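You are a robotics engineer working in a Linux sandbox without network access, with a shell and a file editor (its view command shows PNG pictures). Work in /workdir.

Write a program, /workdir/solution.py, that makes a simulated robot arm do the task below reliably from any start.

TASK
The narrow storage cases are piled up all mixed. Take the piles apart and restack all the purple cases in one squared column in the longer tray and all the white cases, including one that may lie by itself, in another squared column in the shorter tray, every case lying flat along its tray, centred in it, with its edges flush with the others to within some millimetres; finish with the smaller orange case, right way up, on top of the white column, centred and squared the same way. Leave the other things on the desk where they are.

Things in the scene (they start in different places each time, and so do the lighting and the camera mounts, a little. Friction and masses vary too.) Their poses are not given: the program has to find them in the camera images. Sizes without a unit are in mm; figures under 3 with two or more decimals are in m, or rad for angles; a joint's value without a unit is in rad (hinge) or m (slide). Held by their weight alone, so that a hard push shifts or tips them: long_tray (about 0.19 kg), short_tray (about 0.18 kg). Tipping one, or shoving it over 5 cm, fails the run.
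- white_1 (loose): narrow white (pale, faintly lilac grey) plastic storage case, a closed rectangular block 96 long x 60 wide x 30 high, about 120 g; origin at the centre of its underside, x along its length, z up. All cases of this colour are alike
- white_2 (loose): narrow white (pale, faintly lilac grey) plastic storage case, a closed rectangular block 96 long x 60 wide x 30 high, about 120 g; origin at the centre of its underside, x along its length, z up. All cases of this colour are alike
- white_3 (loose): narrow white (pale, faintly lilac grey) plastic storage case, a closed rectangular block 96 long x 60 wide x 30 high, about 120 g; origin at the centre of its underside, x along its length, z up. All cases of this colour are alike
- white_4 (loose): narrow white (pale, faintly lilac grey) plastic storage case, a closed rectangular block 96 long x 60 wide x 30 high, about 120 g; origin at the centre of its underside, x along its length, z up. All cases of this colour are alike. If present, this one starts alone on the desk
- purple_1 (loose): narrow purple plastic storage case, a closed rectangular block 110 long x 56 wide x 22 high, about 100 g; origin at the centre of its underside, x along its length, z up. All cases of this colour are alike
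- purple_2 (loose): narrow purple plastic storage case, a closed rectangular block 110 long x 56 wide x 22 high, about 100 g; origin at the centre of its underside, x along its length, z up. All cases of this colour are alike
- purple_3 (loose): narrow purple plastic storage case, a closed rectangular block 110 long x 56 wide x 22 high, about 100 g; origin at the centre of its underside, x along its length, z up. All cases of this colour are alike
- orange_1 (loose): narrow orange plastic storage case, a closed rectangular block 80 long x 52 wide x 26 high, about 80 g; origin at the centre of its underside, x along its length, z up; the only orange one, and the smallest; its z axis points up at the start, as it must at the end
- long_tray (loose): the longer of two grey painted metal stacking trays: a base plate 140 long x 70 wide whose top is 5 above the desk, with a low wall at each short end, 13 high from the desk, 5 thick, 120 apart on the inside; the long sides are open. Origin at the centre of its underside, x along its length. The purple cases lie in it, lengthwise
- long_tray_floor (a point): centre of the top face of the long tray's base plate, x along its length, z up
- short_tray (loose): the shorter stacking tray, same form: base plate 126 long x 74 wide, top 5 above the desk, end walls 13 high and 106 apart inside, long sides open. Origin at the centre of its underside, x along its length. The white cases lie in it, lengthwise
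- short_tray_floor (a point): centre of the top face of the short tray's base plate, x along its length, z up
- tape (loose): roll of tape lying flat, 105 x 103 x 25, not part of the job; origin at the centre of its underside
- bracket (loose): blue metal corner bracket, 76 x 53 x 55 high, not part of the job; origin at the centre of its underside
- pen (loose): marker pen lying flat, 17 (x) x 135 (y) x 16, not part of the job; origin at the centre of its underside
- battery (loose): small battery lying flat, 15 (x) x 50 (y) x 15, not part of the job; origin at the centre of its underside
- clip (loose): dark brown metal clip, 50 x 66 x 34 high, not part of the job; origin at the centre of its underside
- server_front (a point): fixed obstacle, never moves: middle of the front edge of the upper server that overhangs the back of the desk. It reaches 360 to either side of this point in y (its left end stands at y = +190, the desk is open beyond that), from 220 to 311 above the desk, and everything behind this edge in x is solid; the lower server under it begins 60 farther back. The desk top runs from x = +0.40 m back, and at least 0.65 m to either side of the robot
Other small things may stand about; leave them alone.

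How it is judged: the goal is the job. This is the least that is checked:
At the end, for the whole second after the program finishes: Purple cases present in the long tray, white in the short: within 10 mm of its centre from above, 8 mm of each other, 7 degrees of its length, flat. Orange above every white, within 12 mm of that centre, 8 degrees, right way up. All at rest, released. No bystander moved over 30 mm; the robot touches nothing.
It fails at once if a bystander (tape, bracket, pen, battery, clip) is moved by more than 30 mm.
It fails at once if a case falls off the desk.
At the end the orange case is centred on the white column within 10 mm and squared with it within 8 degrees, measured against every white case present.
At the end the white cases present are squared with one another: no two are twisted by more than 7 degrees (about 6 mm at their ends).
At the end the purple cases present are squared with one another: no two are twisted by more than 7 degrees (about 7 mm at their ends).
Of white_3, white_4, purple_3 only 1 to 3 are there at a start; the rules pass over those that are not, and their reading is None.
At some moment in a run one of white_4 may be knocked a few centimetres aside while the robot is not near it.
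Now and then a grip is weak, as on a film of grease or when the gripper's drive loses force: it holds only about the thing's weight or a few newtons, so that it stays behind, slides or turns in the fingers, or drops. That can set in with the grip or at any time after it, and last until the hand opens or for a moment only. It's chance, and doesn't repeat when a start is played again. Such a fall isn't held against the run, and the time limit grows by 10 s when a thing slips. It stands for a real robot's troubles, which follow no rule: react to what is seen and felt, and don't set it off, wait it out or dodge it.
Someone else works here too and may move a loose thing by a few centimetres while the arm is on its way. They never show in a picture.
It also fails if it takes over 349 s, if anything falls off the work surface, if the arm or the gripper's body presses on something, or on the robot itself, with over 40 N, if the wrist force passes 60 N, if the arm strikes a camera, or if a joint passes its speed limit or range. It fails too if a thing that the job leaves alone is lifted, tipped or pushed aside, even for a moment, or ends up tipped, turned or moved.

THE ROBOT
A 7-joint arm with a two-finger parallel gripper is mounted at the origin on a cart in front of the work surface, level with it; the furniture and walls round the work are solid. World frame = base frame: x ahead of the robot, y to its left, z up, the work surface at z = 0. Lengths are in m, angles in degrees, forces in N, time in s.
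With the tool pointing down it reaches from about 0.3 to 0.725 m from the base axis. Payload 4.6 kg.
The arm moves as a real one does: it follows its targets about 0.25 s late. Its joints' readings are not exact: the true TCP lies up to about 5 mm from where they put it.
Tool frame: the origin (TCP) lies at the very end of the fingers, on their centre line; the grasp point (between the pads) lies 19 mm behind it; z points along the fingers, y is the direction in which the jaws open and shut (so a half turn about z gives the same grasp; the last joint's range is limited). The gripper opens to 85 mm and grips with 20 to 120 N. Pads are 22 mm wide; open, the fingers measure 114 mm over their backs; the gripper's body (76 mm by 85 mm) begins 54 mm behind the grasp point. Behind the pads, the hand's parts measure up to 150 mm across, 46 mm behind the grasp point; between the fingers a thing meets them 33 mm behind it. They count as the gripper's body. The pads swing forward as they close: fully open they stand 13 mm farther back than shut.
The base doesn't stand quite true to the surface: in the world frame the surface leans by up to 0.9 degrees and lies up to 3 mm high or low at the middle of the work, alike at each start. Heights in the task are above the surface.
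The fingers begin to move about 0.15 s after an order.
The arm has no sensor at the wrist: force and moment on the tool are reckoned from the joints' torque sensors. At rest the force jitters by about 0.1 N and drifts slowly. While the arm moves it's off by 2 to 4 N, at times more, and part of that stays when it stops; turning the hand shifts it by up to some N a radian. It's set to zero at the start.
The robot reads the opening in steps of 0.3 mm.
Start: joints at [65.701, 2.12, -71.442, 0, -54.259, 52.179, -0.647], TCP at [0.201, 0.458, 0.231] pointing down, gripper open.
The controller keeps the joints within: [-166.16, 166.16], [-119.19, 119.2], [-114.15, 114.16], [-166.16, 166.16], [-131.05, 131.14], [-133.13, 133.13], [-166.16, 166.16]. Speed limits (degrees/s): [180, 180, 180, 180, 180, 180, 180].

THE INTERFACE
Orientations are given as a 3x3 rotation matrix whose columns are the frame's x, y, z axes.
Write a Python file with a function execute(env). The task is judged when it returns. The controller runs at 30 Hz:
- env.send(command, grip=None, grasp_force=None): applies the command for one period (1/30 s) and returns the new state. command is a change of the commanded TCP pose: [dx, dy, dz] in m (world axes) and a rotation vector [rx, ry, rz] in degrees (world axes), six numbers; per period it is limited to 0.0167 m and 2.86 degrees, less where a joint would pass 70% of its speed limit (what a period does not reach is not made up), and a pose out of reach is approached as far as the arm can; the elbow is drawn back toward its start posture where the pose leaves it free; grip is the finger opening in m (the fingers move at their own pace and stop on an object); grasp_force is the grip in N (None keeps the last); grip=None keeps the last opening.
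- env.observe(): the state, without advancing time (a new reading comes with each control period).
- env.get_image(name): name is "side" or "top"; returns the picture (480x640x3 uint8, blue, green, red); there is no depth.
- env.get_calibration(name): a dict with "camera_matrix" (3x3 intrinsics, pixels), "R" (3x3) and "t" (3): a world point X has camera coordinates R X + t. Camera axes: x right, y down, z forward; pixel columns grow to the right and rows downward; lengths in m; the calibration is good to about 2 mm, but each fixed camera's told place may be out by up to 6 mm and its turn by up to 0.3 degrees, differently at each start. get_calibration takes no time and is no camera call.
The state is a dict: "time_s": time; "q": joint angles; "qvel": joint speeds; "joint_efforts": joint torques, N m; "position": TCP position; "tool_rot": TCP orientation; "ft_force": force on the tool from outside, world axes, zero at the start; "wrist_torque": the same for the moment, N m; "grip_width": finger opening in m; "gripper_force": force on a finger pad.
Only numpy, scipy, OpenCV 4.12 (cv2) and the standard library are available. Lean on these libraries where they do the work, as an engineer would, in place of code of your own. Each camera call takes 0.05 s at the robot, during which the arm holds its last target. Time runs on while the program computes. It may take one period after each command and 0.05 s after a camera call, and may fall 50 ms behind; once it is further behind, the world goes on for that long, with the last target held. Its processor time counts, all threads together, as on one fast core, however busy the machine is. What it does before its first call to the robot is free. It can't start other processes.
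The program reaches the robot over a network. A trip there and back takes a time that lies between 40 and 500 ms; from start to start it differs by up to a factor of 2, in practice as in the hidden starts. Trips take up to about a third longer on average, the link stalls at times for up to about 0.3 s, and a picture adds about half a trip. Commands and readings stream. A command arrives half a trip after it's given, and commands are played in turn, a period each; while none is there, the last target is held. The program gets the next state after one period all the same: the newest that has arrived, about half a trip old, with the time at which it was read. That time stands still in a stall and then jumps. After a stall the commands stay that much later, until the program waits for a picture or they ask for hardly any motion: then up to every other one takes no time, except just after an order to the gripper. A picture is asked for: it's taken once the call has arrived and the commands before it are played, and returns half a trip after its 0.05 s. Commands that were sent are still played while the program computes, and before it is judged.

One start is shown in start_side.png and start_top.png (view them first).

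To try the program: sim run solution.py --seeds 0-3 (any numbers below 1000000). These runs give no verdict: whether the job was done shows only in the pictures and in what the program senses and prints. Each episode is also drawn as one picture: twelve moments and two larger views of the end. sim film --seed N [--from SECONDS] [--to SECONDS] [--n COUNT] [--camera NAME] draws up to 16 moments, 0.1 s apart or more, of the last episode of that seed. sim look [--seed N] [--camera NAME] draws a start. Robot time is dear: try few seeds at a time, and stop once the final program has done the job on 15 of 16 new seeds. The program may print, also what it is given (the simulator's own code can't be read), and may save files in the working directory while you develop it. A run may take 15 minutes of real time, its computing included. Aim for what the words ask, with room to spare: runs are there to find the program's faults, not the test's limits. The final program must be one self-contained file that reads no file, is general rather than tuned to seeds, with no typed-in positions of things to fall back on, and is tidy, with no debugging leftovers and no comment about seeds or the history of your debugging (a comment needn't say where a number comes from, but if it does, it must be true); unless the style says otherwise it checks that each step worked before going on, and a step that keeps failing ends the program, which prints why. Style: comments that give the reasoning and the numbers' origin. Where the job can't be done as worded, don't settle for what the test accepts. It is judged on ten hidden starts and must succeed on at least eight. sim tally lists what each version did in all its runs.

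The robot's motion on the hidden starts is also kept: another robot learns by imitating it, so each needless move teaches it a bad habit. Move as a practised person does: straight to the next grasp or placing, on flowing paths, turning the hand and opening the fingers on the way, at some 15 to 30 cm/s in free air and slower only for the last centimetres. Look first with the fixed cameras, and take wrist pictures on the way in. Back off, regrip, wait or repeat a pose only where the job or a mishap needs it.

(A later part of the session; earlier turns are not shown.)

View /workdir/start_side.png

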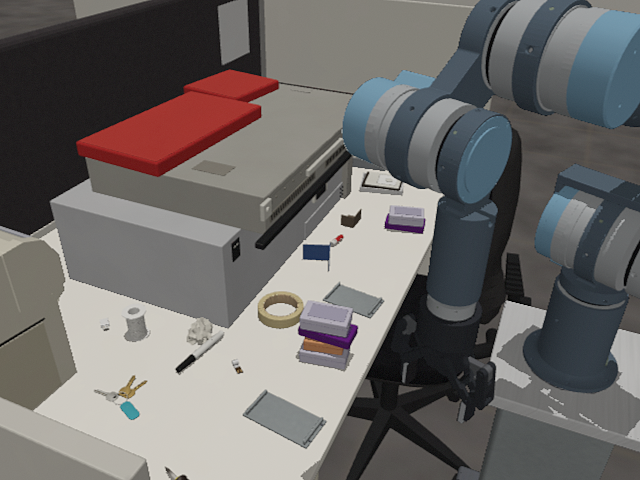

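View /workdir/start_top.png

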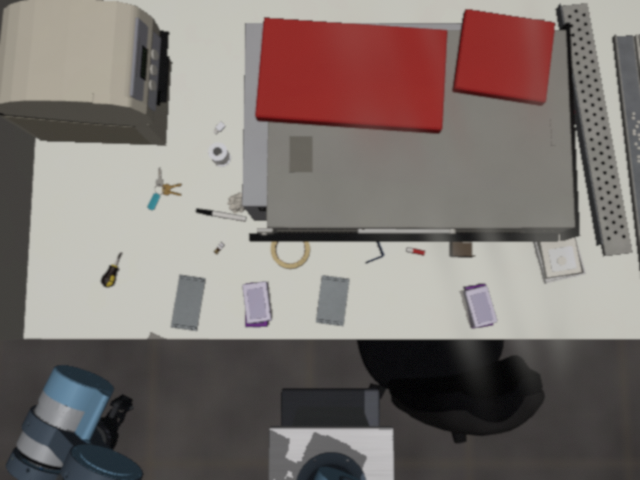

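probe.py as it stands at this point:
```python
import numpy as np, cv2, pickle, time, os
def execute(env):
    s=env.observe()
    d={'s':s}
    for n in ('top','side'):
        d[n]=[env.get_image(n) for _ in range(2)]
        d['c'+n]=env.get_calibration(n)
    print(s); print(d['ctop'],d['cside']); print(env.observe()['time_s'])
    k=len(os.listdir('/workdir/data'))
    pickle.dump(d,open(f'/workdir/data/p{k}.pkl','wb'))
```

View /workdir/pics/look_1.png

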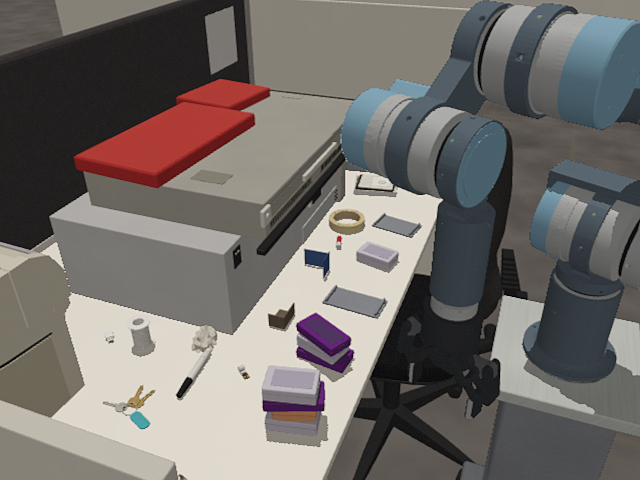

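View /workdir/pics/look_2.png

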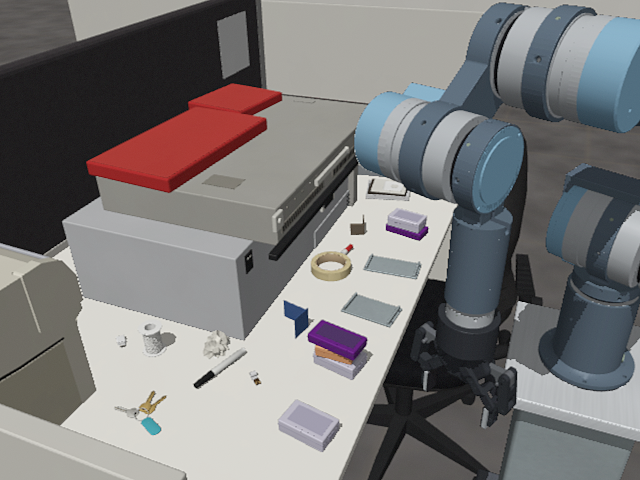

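```bash
cd /workdir; sed -i 's/    print(s);.*/    print(env.observe()["time_s"])/; s/k=len(os.listdir(.*/k=int(abs(d["ctop"]["t"][0])*1e7)/' probe.py; for i in 1 2 3 4 5 6 7 8 9 10 11; do sim run probe.py --seeds $i-$i | tr '\n' ' '; echo; f=$(ls -t data/*.pkl | head -1); mv $f data/s$i.pk; done; mv data/p0.pkl data/s0.pk
cat > v.py <<'E'
import pickle,cv2,numpy as np
T=[];S=[]
for i in range(12):
    d=pickle.load(open(f'data/s{i}.pk','rb'))
    for n in ('top','side'):
        c=d['c'+n]; print(i,n,np.round(-c['R'].T@c['t'],3),np.round(c['camera_matrix'][[0,0,1],[0,2,2]],1), np.std(d[n][0].astype(float)-d[n][1]).round(2),end=' | ')
    print()
    T.append(cv2.resize(d['top'][0][215:350,90:590],None,fx=2,fy=2,interpolation=cv2.INTER_CUBIC))
    S.append(cv2.resize(d['side'][0][170:480,220:470],None,fx=2,fy=2,interpolation=cv2.INTER_CUBIC))
cv2.imwrite('pics/tops.png',np.hstack([np.vstack(T[:6]),np.vstack(T[6:])]))
cv2.imwrite('pics/sides.png',np.vstack([np.hstack(S[i:i+4]) for i in (0,4,8)]))
E
python3 v.py
```

View /workdir/pics/tops.png

View /workdir/pics/sides.png

```text
seed 1: ran (2.35 s)   peaks (forces smoothed over 0.04 s; joint_speed as a share of its limit): {'wrist_N': 0.03, 'joint_speed': 0.0}   printed:     0.9917 1 run 
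seed 2: ran (2.66 s)   peaks (forces smoothed over 0.04 s; joint_speed as a share of its limit): {'wrist_N': 0.03, 'joint_speed': 0.0}   printed:     1.2667 1 run 
seed 3: ran (2.36 s)   peaks (forces smoothed over 0.04 s; joint_speed as a share of its limit): {'wrist_N': 0.03, 'joint_speed': 0.0}   printed:     0.9917 1 run 
seed 4: ran (2.6 s)   peaks (forces smoothed over 0.04 s; joint_speed as a share of its limit): {'wrist_N': 0.03, 'joint_speed': 0.0}   printed:     1.225 1 run 
seed 5: ran (2.97 s)   peaks (forces smoothed over 0.04 s; joint_speed as a share of its limit): {'wrist_N': 0.03, 'joint_speed': 0.0}   printed:     1.55 1 run 
seed 6: ran (2.81 s)   peaks (forces smoothed over 0.04 s; joint_speed as a share of its limit): {'wrist_N': 0.03, 'joint_speed': 0.0}   printed:     1.4167 1 run 
seed 7: ran (2.51 s)   peaks (forces smoothed over 0.04 s; joint_speed as a share of its limit): {'wrist_N': 0.03, 'joint_speed': 0.0}   printed:     1.1417 1 run 
seed 8: ran (2.38 s)   peaks (forces smoothed over 0.04 s; joint_speed as a share of its limit): {'wrist_N': 0.03, 'joint_speed': 0.0}   printed:     1.0167 1 run 
seed 9: ran (2.35 s)   peaks (forces smoothed over 0.04 s; joint_speed as a share of its limit): {'wrist_N': 0.03, 'joint_speed': 0.0}   printed:     0.9833 1 run 
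seed 10: ran (2.49 s)   peaks (forces smoothed over 0.04 s; joint_speed as a share of its limit): {'wrist_N': 0.03, 'joint_speed': 0.0}   printed:     1.125 1 run 
seed 11: ran (2.46 s)   peaks (forces smoothed over 0.04 s; joint_speed as a share of its limit): {'wrist_N': 0.03, 'joint_speed': 0.0}   printed:     1.0917 1 run 
0 top [0.452 0.003 1.552] [593.9 330.3 247.5] 0.87 | 0 side [0.125 1.042 0.844] [586.3 319.  234.8] 1.38 | 
1 top [ 0.452 -0.007  1.547] [593.9 330.3 247.5] 0.87 | 1 side [0.142 1.046 0.867] [586.3 319.  234.8] 1.43 | 
2 top [ 0.438 -0.015  1.576] [593.9 330.3 247.5] 0.87 | 2 side [0.147 1.041 0.862] [586.3 319.  234.8] 1.37 | 
3 top [ 0.453 -0.015  1.571] [593.9 330.3 247.5] 0.86 | 3 side [0.124 1.039 0.859] [586.3 319.  234.8] 1.51 | 
4 top [ 0.454 -0.009  1.544] [593.9 330.3 247.5] 0.86 | 4 side [0.131 1.048 0.867] [586.3 319.  234.8] 1.39 | 
5 top [ 0.428 -0.009  1.574] [593.9 330.3 247.5] 0.87 | 5 side [0.153 1.036 0.853] [586.3 319.  234.8] 1.59 | 
6 top [ 0.436 -0.028  1.575] [593.9 330.3 247.5] 0.83 | 6 side [0.127 1.036 0.868] [586.3 319.  234.8] 1.49 | 
7 top [0.453 0.002 1.544] [593.9 330.3 247.5] 0.91 | 7 side [0.127 1.023 0.838] [586.3 319.  234.8] 1.49 | 
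8 top [ 0.427 -0.003  1.566] [593.9 330.3 247.5] 0.85 | 8 side [0.153 1.05  0.861] [586.3 319.  234.8] 1.31 | 
9 top [ 0.426 -0.014  1.571] [593.9 330.3 247.5] 0.87 | 9 side [0.143 1.022 0.85 ] [586.3 319.  234.8] 1.36 | 
10 top [ 0.441 -0.013  1.578] [593.9 330.3 247.5] 0.79 | 10 side [0.139 1.062 0.844] [586.3 319.  234.8] 1.24 | 
11 top [ 0.429 -0.01   1.545] [593.9 330.3 247.5] 0.89 | 11 side [0.13  1.039 0.849] [586.3 319.  234.8] 1.27 |
```

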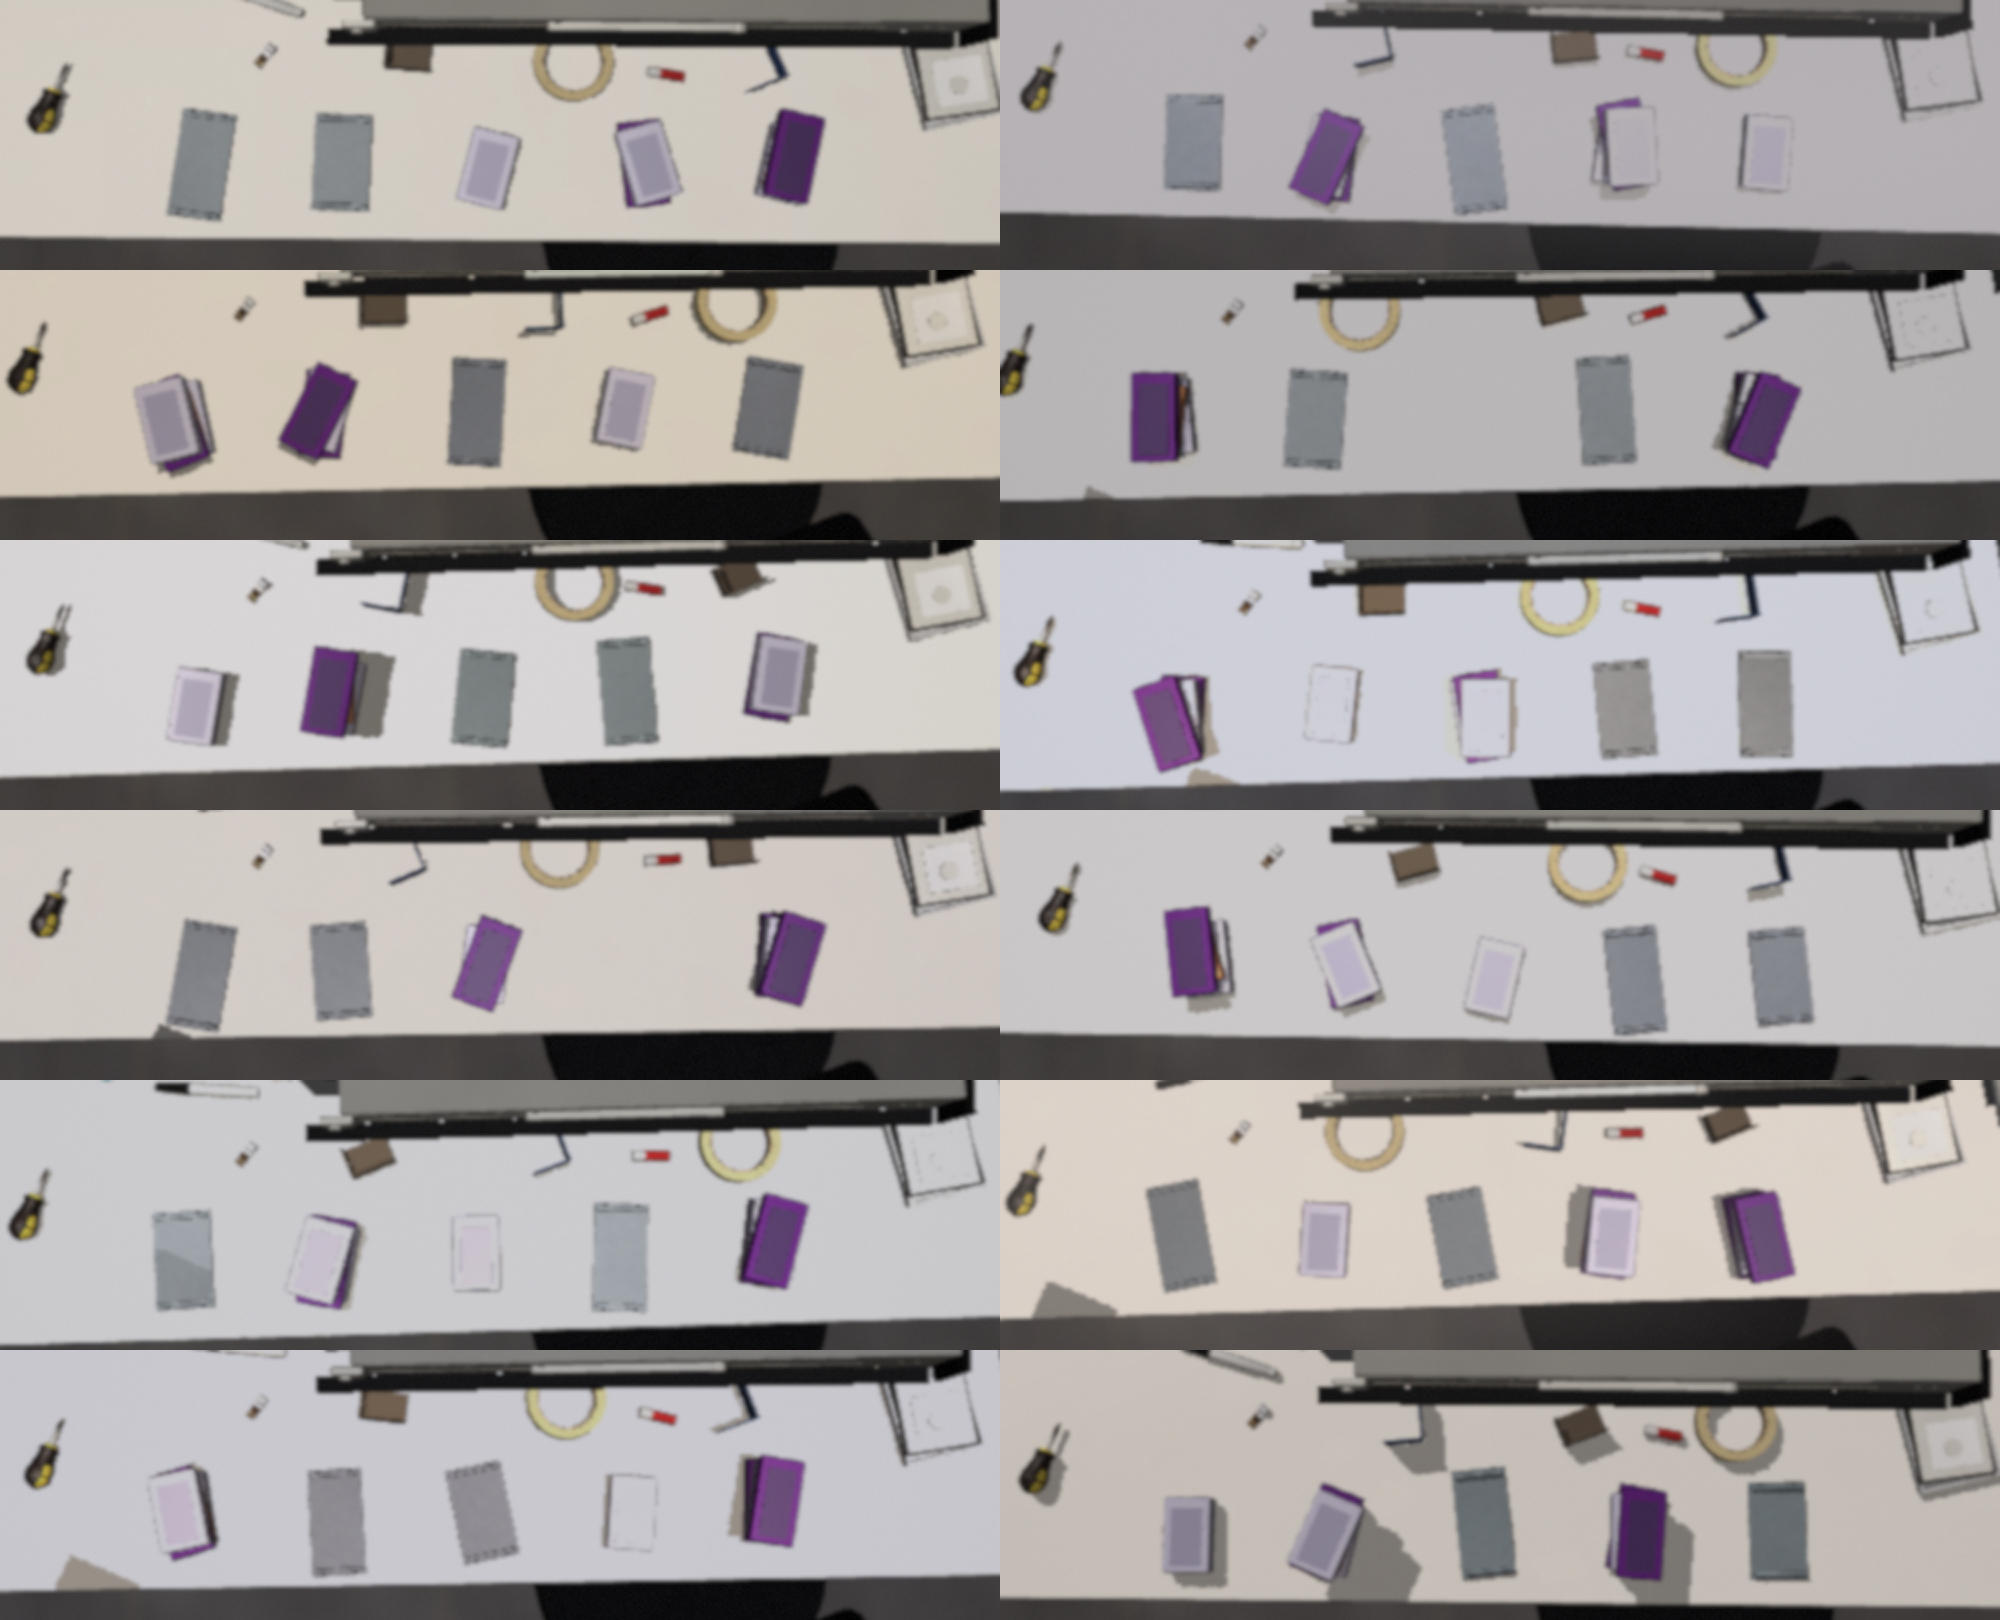

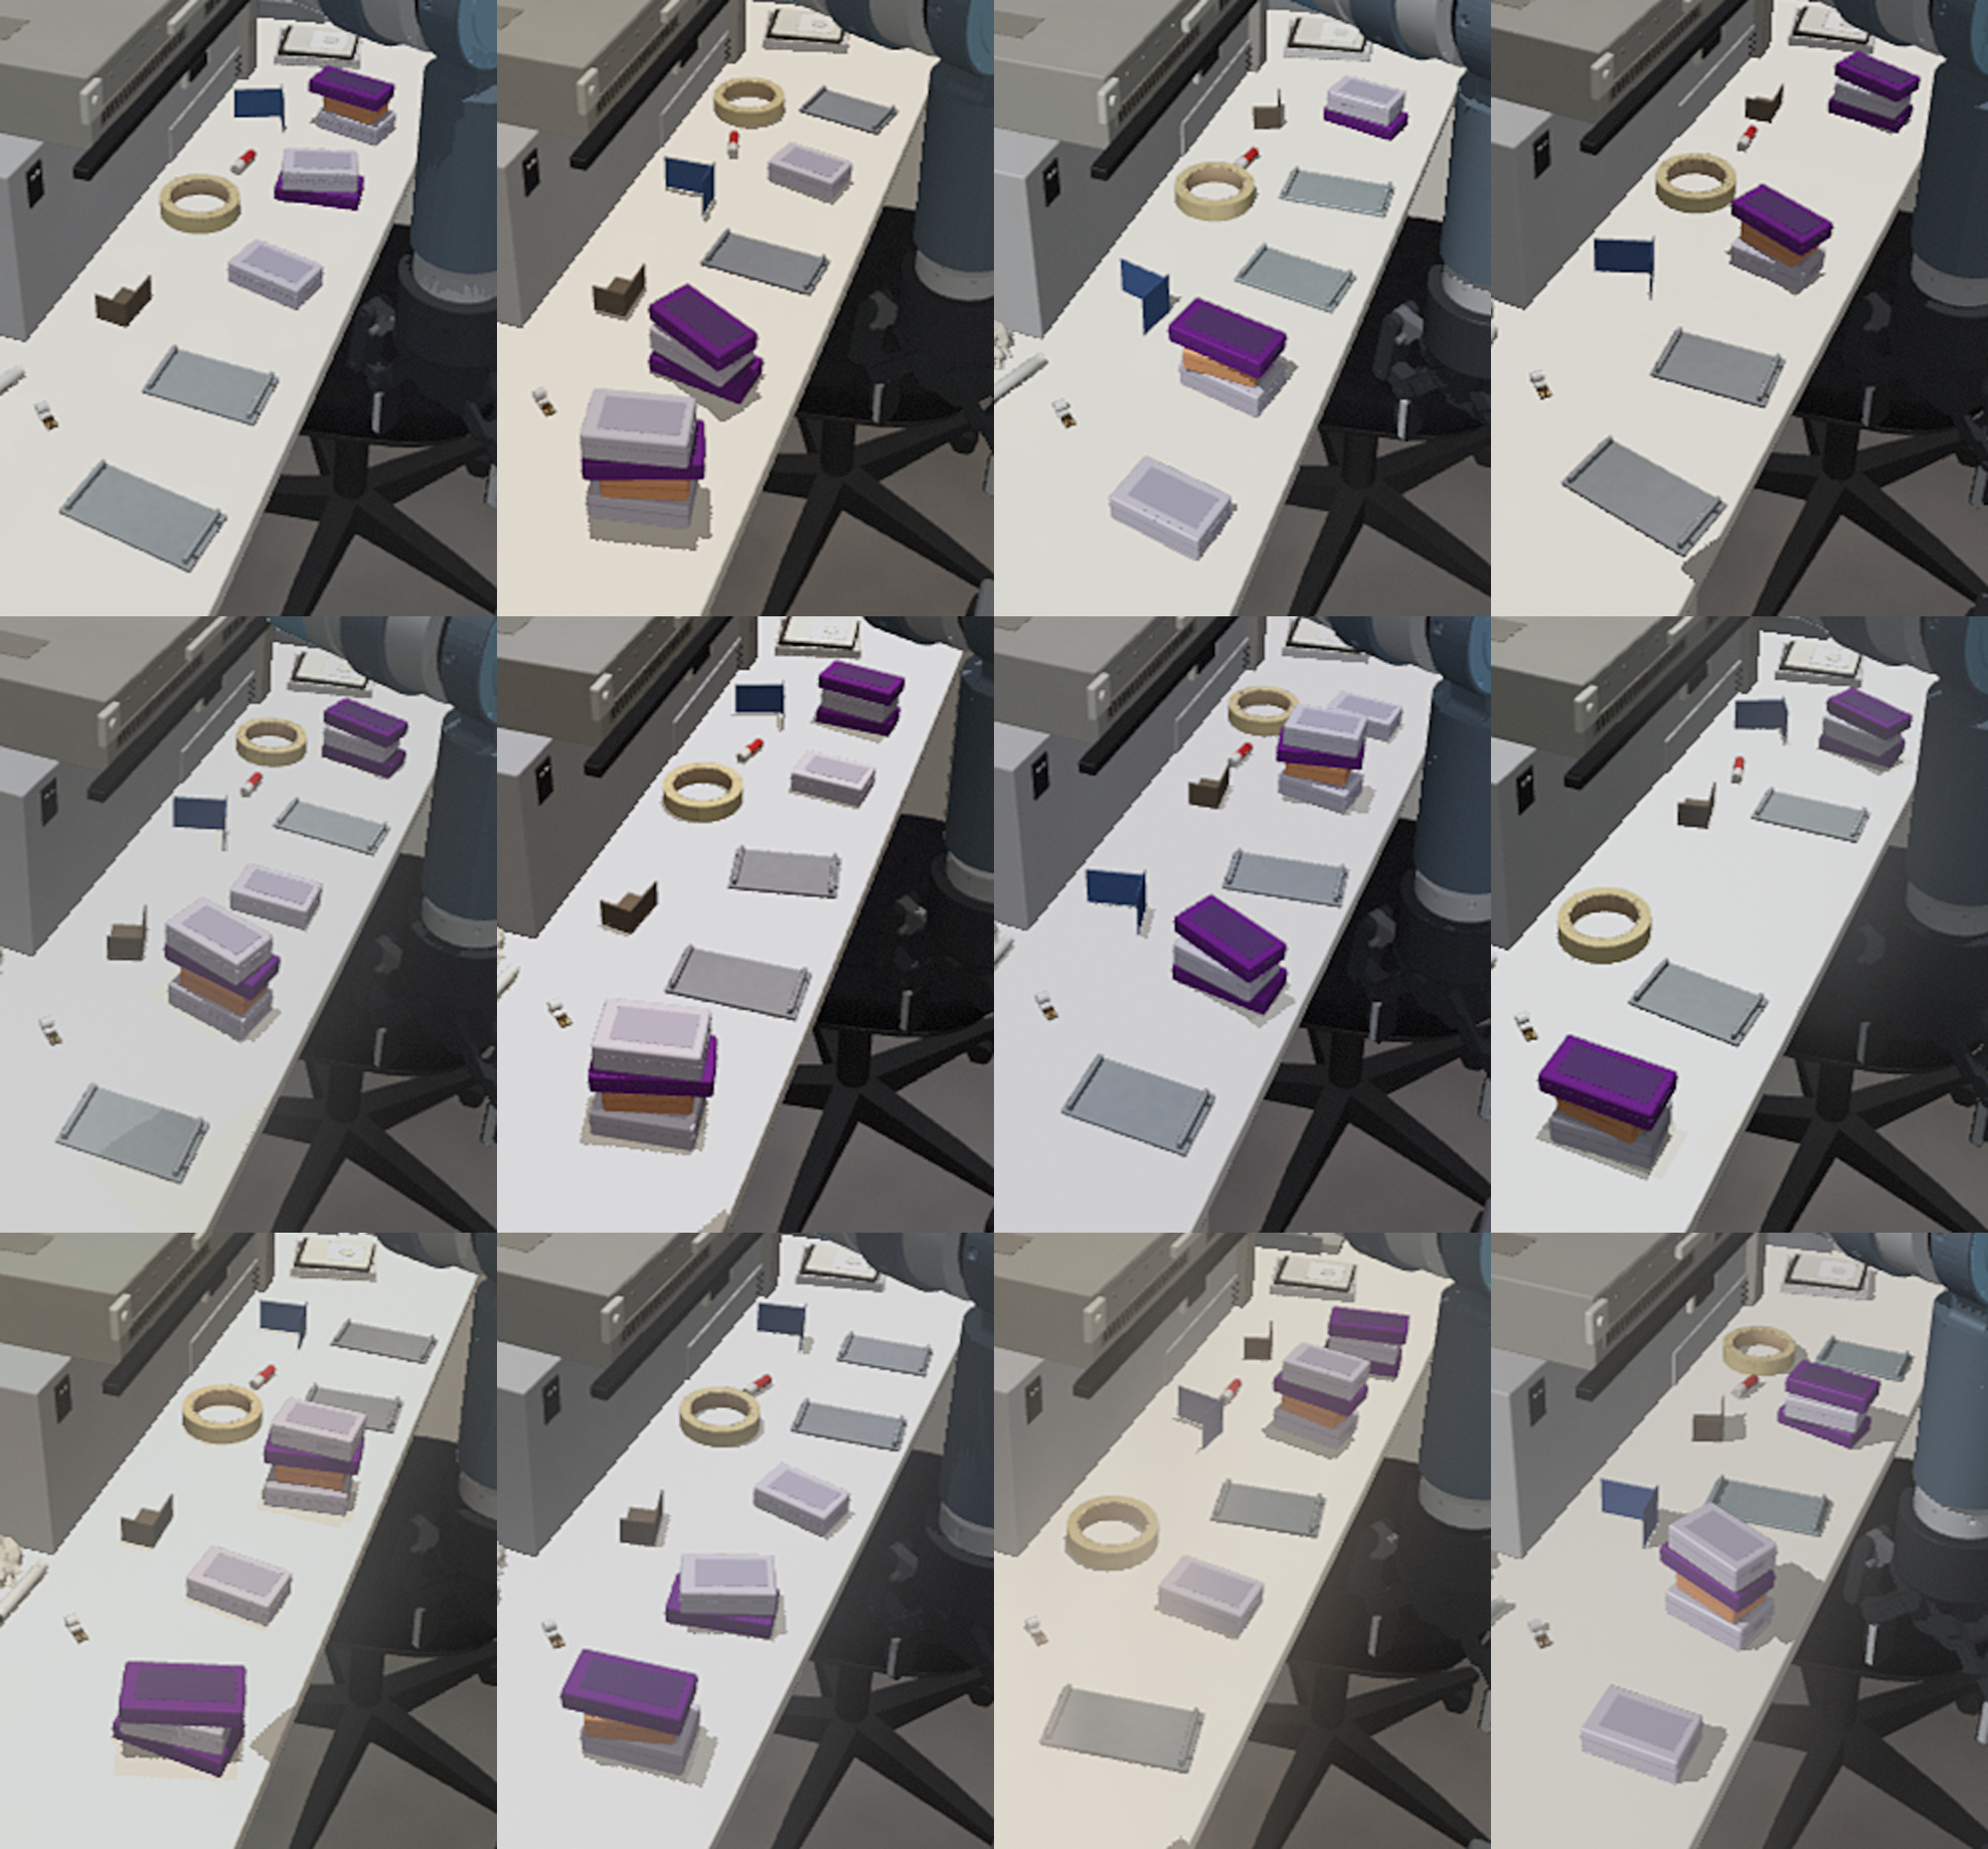

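```bash
cd /workdir; cat > v2.py <<'E'
import pickle,cv2,numpy as np
L=lambda i:pickle.load(open(f'data/s{i}.pk','rb'))
z=lambda im,f:cv2.resize(im,None,fx=f,fy=f,interpolation=cv2.INTER_NEAREST)
a=z(L(1)['side'][0][305:455,250:370],6); b=z(L(2)['side'][0][310:460,270:390],6); c=z(L(5)['side'][0][310:460,250:370],6)
d=z(L(0)['side'][0][330:480,235:355],6); e=z(L(10)['side'][0][190:340,330:450],6); f=z(L(8)['top'][0][240:390,150:270],6)
cv2.imwrite('pics/z.png',np.vstack([np.hstack([a,b,c]),np.hstack([d,e,f])]))
def rect(d,n,zz,x0=.35,x1=.85,y0=-.6,y1=.6,r=.001):
    c=d['c'+n];K,R,t=c['camera_matrix'],c['R'],c['t']
    A=np.array([[0,-r,x1],[-r,0,y1],[0,0,zz]])
    H=K@(R@A+np.outer(t,[0,0,1]))
    return cv2.warpPerspective(d[n][0],H,(int((y1-y0)/r),int((x1-x0)/r)),flags=cv2.INTER_CUBIC|cv2.WARP_INVERSE_MAP)
for n in('top','side'):
  for i in range(12):
    g=cv2.cvtColor(rect(L(i),n,0.0),cv2.COLOR_BGR2GRAY).astype(float)
    ex=[.85-.001*(425+np.argmin(np.diff(g[425:480,c-10:c+10].mean(1)))+.5) for c in (150,500,700,1000)]
    print(n,i,np.round(ex,4))
for i in range(12):
    g=cv2.cvtColor(rect(L(i),'top',0.311),cv2.COLOR_BGR2GRAY).astype(float)
    print(i,'server left y',.6-.001*(380+np.argmin(np.diff(g[50:150,380:520].mean(0)))+.5),'front',.85-.001*(230+np.argmax(np.diff(g[230:300,500:700].mean(1)))))
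cv2.imwrite('pics/r.png',np.vstack([rect(L(0),'top',0.311),rect(L(0),'side',0.311),rect(L(0),'top',0.22),rect(L(0),'side',0.22)]))
E
python3 v2.py
```

View /workdir/pics/z.png

View /workdir/pics/r.png

```text
top 0 [0.3805 0.3785 0.3795 0.3775]
top 1 [0.3715 0.3725 0.3715 0.3715]
top 2 [0.3825 0.3805 0.3795 0.3815]
top 3 [0.3745 0.3755 0.3755 0.3745]
top 4 [0.3735 0.3715 0.3715 0.3715]
top 5 [0.3775 0.3755 0.3745 0.3735]
top 6 [0.3755 0.3765 0.3765 0.3785]
top 7 [0.3775 0.3795 0.3785 0.3785]
top 8 [0.3765 0.3735 0.3735 0.3725]
top 9 [0.3845 0.3835 0.3825 0.3805]
top 10 [0.3775 0.3755 0.3745 0.3765]
top 11 [0.3715 0.3715 0.3715 0.3715]
side 0 [0.3715 0.3715 0.3715 0.3885]
side 1 [0.3755 0.3735 0.3725 0.3715]
side 2 [0.3815 0.3755 0.3805 0.3805]
side 3 [0.3775 0.3765 0.3755 0.3905]
side 4 [0.3745 0.3745 0.3745 0.3795]
side 5 [0.3755 0.3745 0.3745 0.3735]
side 6 [0.3775 0.3755 0.3745 0.3855]
side 7 [0.3765 0.3755 0.3755 0.3925]
side 8 [0.3745 0.3735 0.3725 0.3715]
side 9 [0.3745 0.3755 0.3755 0.3745]
side 10 [0.3755 0.3745 0.3745 0.3735]
side 11 [0.3845 0.3785 0.3785 0.3985]
0 server left y 0.19249999999999995 front 0.598
1 server left y 0.19749999999999995 front 0.59
2 server left y 0.19249999999999995 front 0.599
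3 server left y 0.18649999999999994 front 0.595
4 server left y 0.19149999999999995 front 0.589
5 server left y 0.19149999999999995 front 0.592
6 server left y 0.18949999999999995 front 0.594
7 server left y 0.19249999999999995 front 0.596
8 server left y 0.19049999999999995 front 0.592
9 server left y 0.19249999999999995 front 0.599
10 server left y 0.19349999999999995 front 0.594
11 server left y 0.18949999999999995 front 0.585
```

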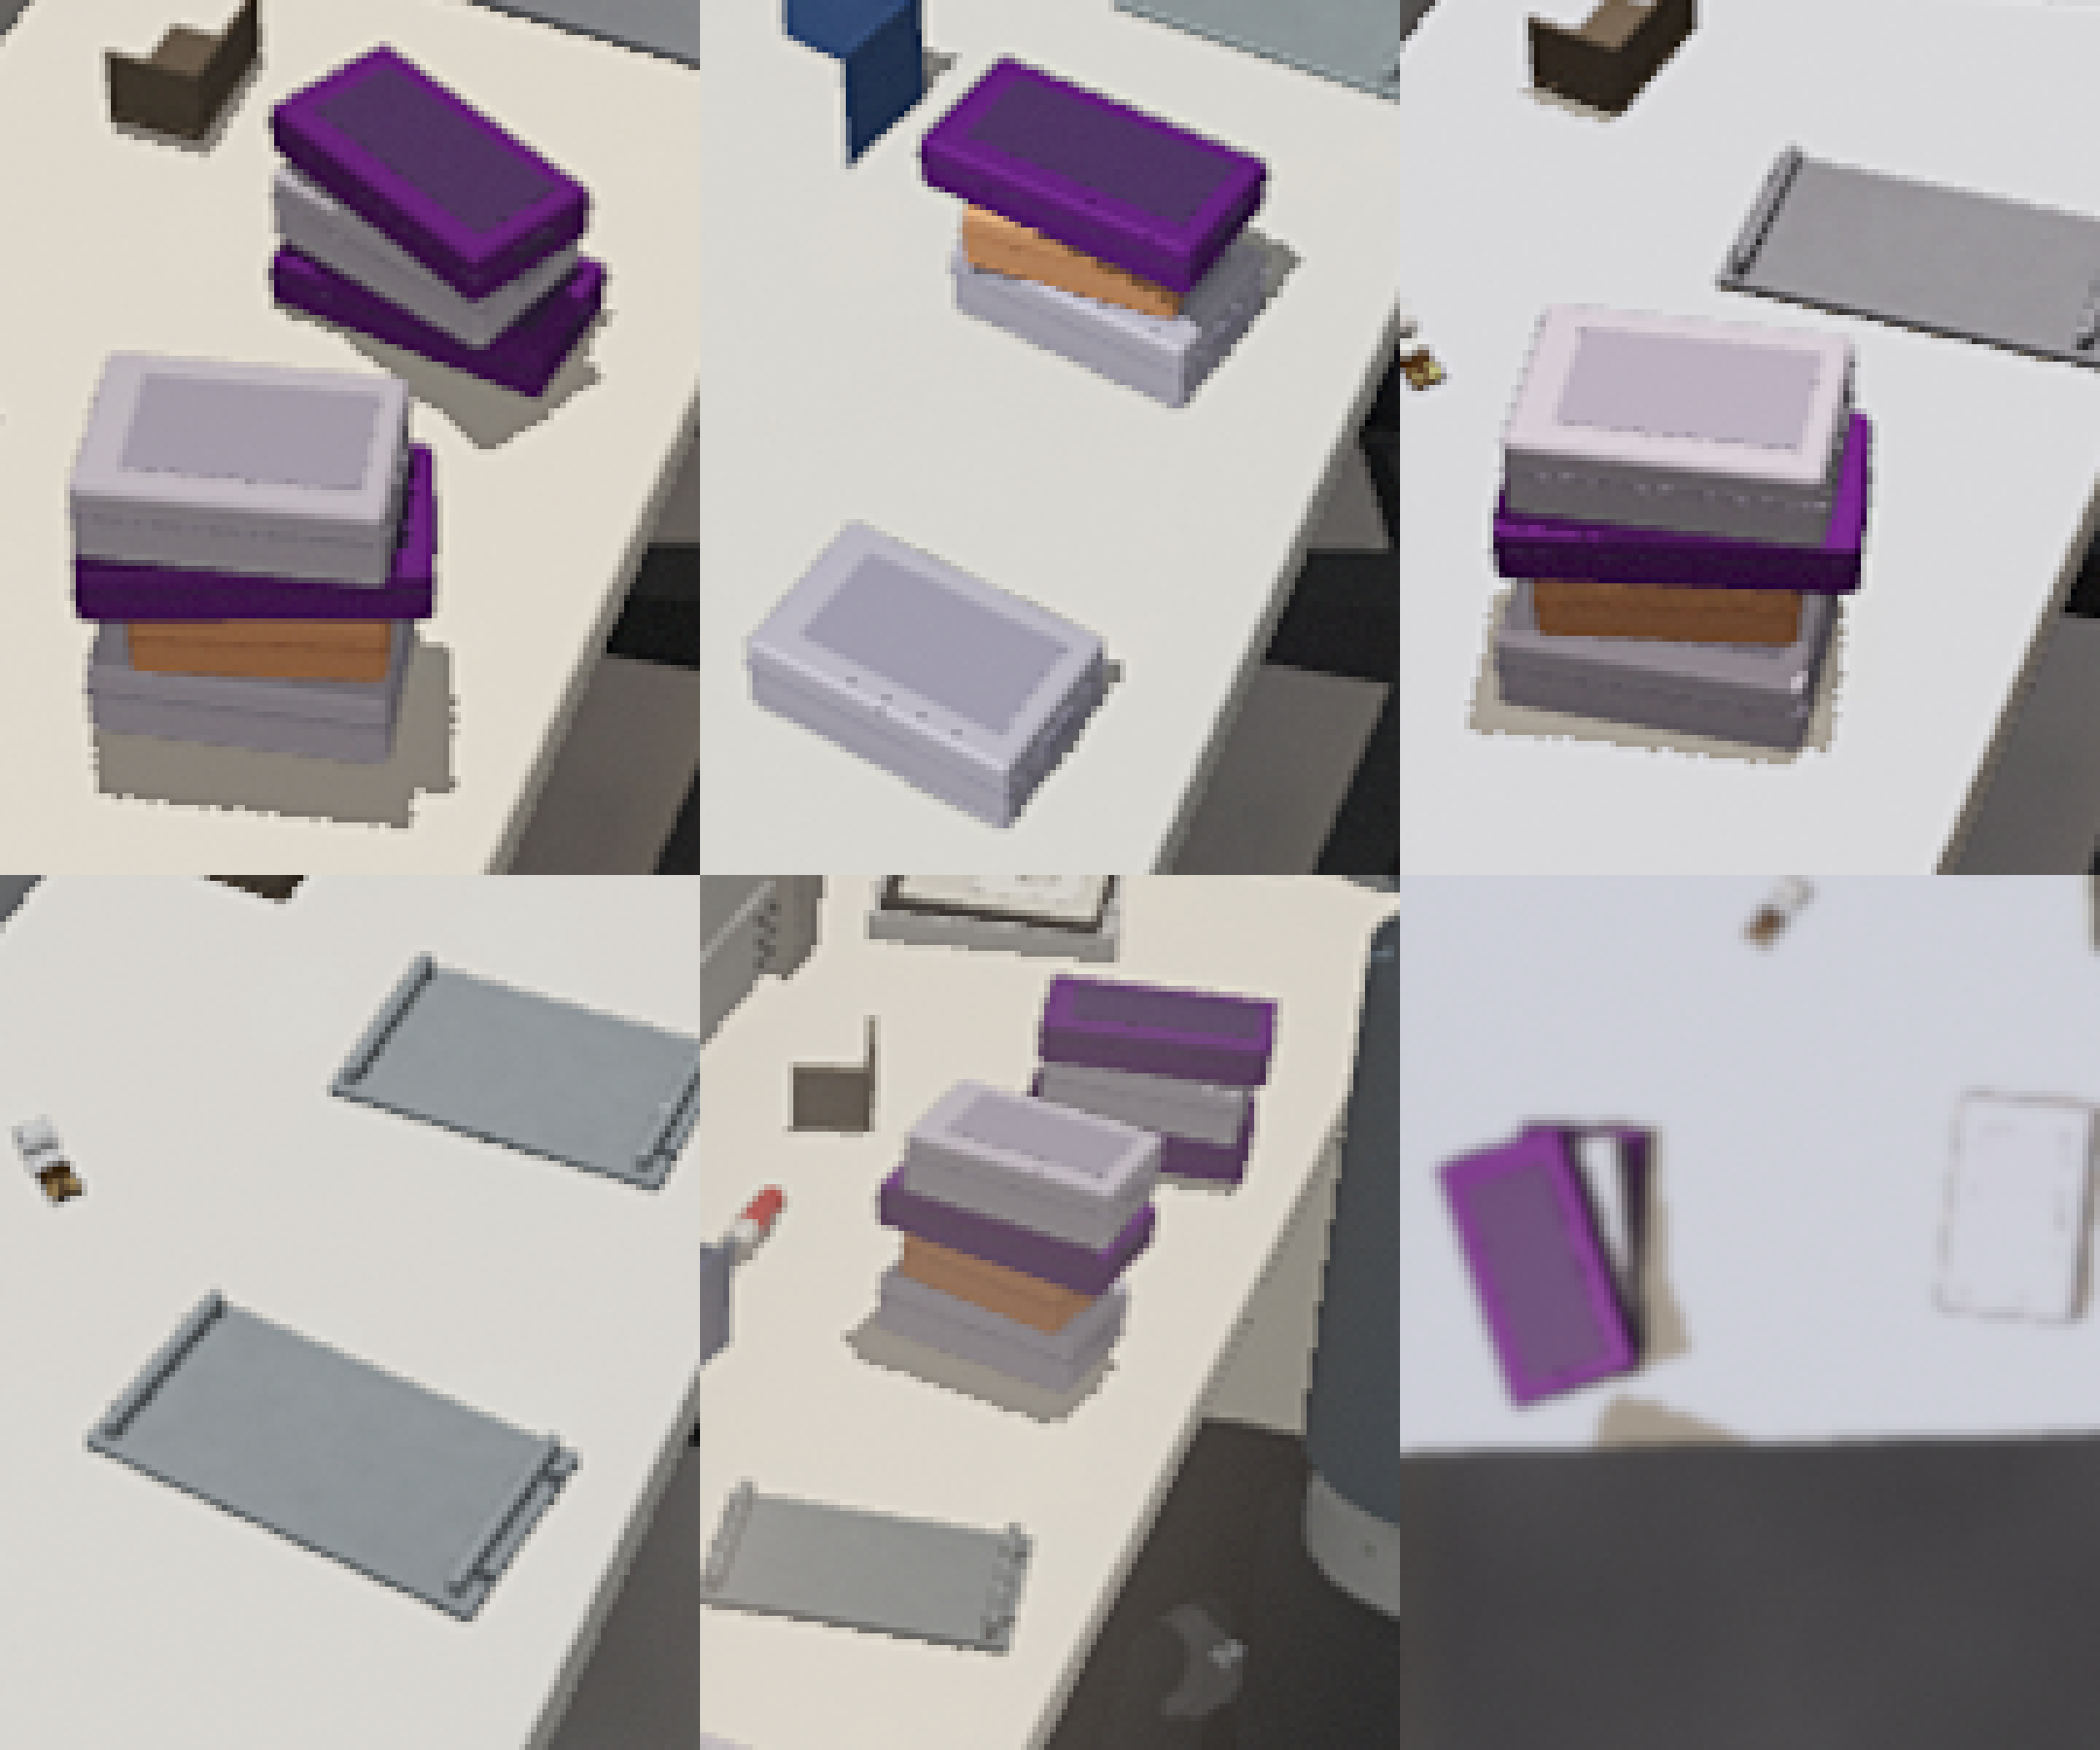

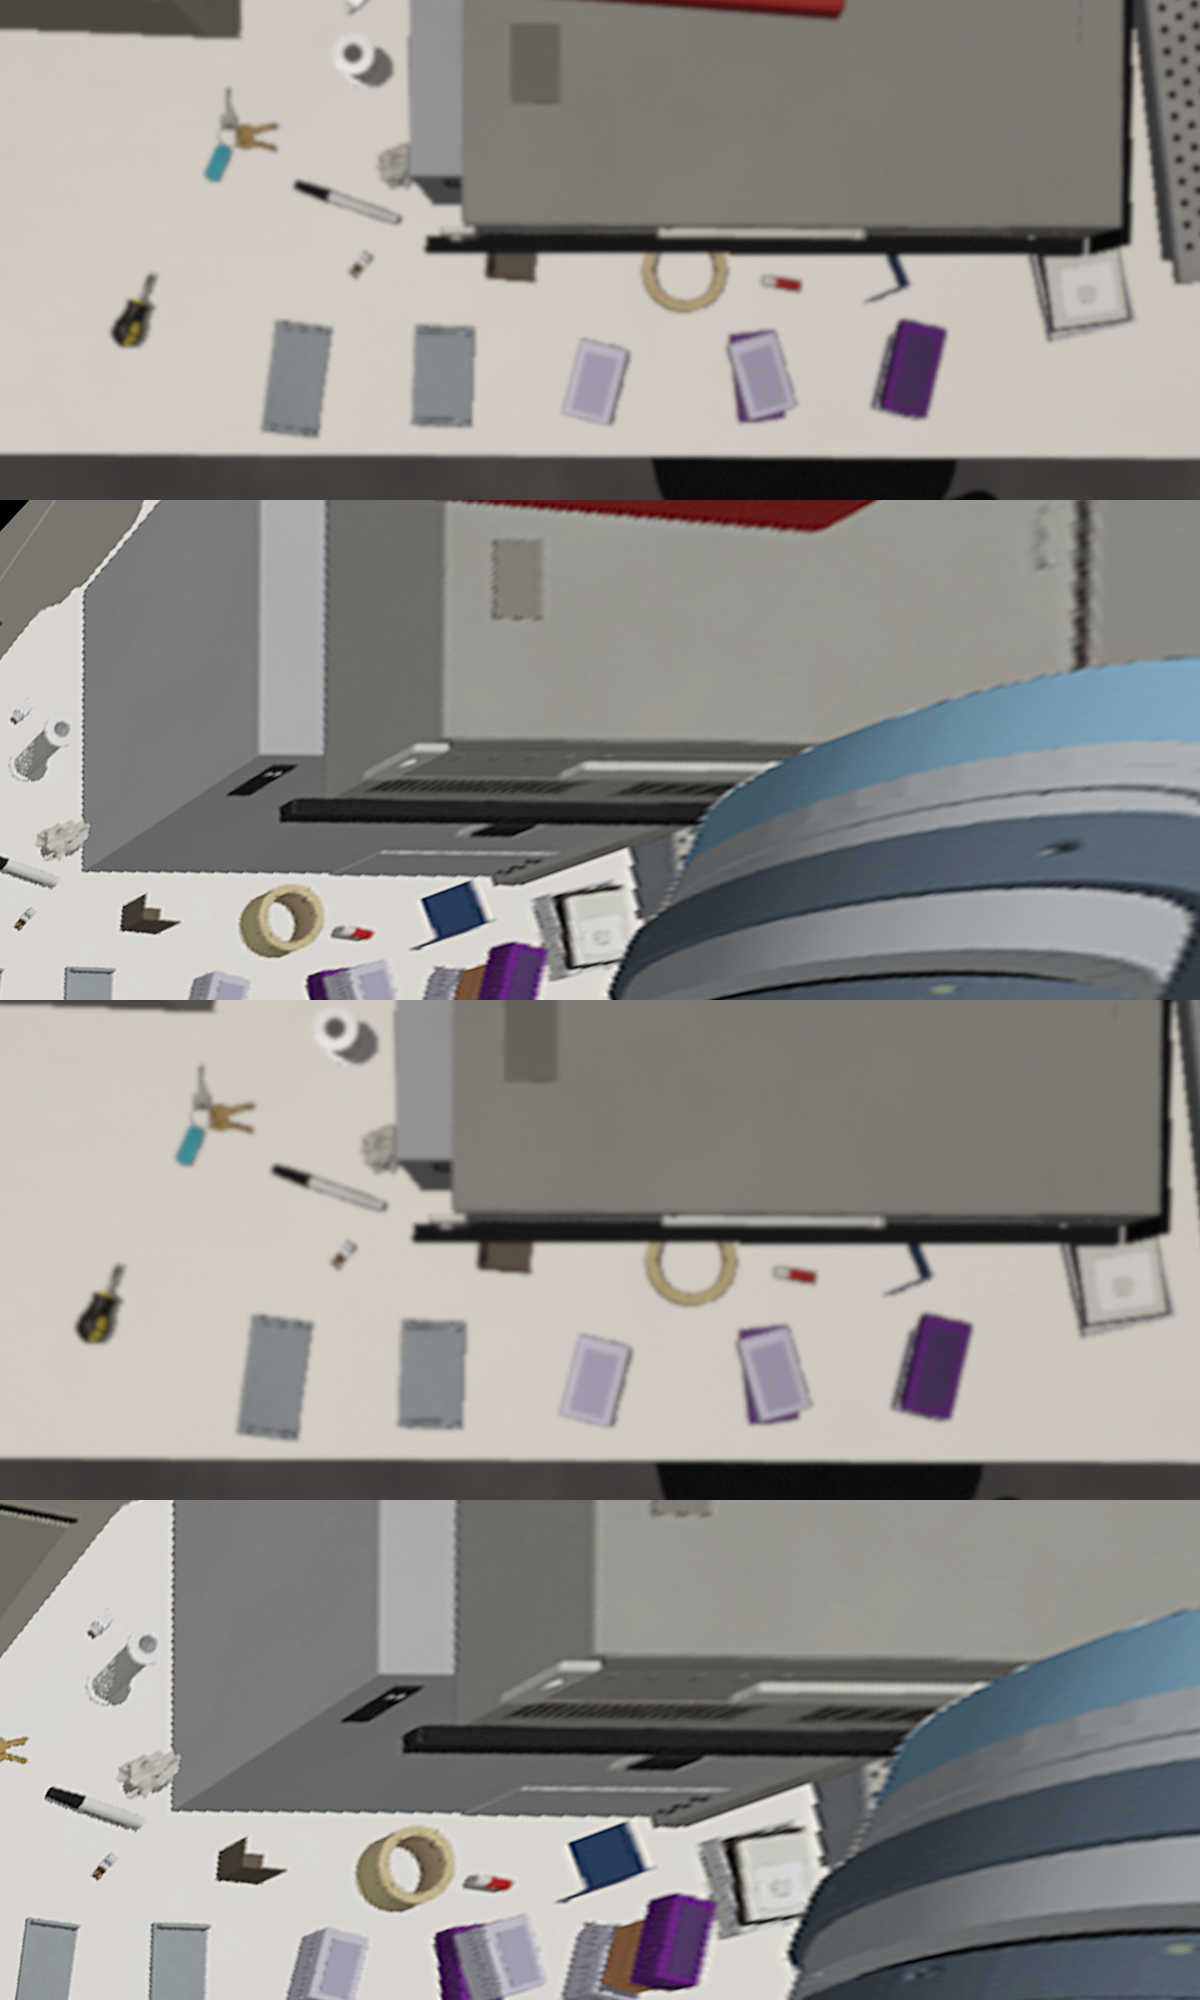

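```bash
cd /workdir; cat > probe2.py <<'E'
import numpy as np, cv2, pickle
from scipy.spatial.transform import Rotation as Ro
def execute(env):
    s=env.observe(); log=[]; pics=[]
    P=s['position'].copy(); R=Ro.from_matrix(s['tool_rot'])
    def send(d,r=(0,0,0),**k):
        nonlocal s,P
        P=P+d; s=env.send([*d,*r],**k); log.append((P.copy(),s))
    def go(p,yaw=0,v=.25):
        nonlocal R
        Rn=Ro.from_euler('xz',[180,yaw],degrees=True); rv=(Rn*R.inv()).as_rotvec(degrees=True); R=Rn
        d=np.array(p)-P; n=int(30*max(1.6*np.linalg.norm(d)/v,.5,np.linalg.norm(rv)/40))
        u=np.linspace(0,1,n+1); u=np.diff(u*u*(3-2*u))
        for k in u: send(d*k,rv*k)
    def hold(n,**k):
        for _ in range(n): send(np.zeros(3),**k)
    def pic():
        a=s['time_s']; i=env.get_image('side'); b=env.observe(); j=env.get_image('top'); pics.append((i,j,b)); print('pic',a,b['time_s'],b['position'].round(4),P.round(4),b['q'].round(1))
    def touch(x,y):
        go([x,y,.03]); hold(15); f0=s['ft_force'][2]
        while s['ft_force'][2]-f0<4 and P[2]>-.02: send(np.array([0,0,-.012/30]))
        z=s['position'].copy(); hold(15)
        print('touch',z.round(4),P.round(4),s['position'].round(4),s['ft_force'].round(1),s['grip_width'])
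        go([x,y,.03])
    go([.44,.47,.15]); hold(1,grip=0.0); go([.44,.47,.03]); touch(.44,.47); touch(.58,.42); go([.5,.42,.17])
    go([.48,-.17,.17]); go([.48,-.17,.03]); touch(.43,-.17); touch(.53,-.17)
    hold(25,grip=.085); pic(); hold(20,grip=.06); pic(); hold(1,grip=0.0); go([.48,-.17,.17]); go([.44,-.49,.17]); touch(.44,-.49); pic(); go([.44,-.49,.17])
    hold(25,grip=.085); go([.48,.3,.17]); pic(); go([.32,-.1,.17]); pic()
    pickle.dump((log,pics,env.get_calibration('side'),env.get_calibration('top')),open('/workdir/data/m.pk','wb'))
E
sim run probe2.py --seeds 3-3; ls pics
```

```text
seed 3: stopped at 6.84 s: the force at the wrist passed 60 N (6.84 s)
  peaks (forces smoothed over 0.04 s; joint_speed as a share of its limit): {'wrist_N': 61.24, 'joint_speed': 0.23}
seed 3 drawn, picture: /workdir/pics/film_13_3.png
1 run
film_13_3.png
look_1.png
look_2.png
r.png
sides.png
tops.png
z.png
```

View /workdir/pics/film_13_3.png

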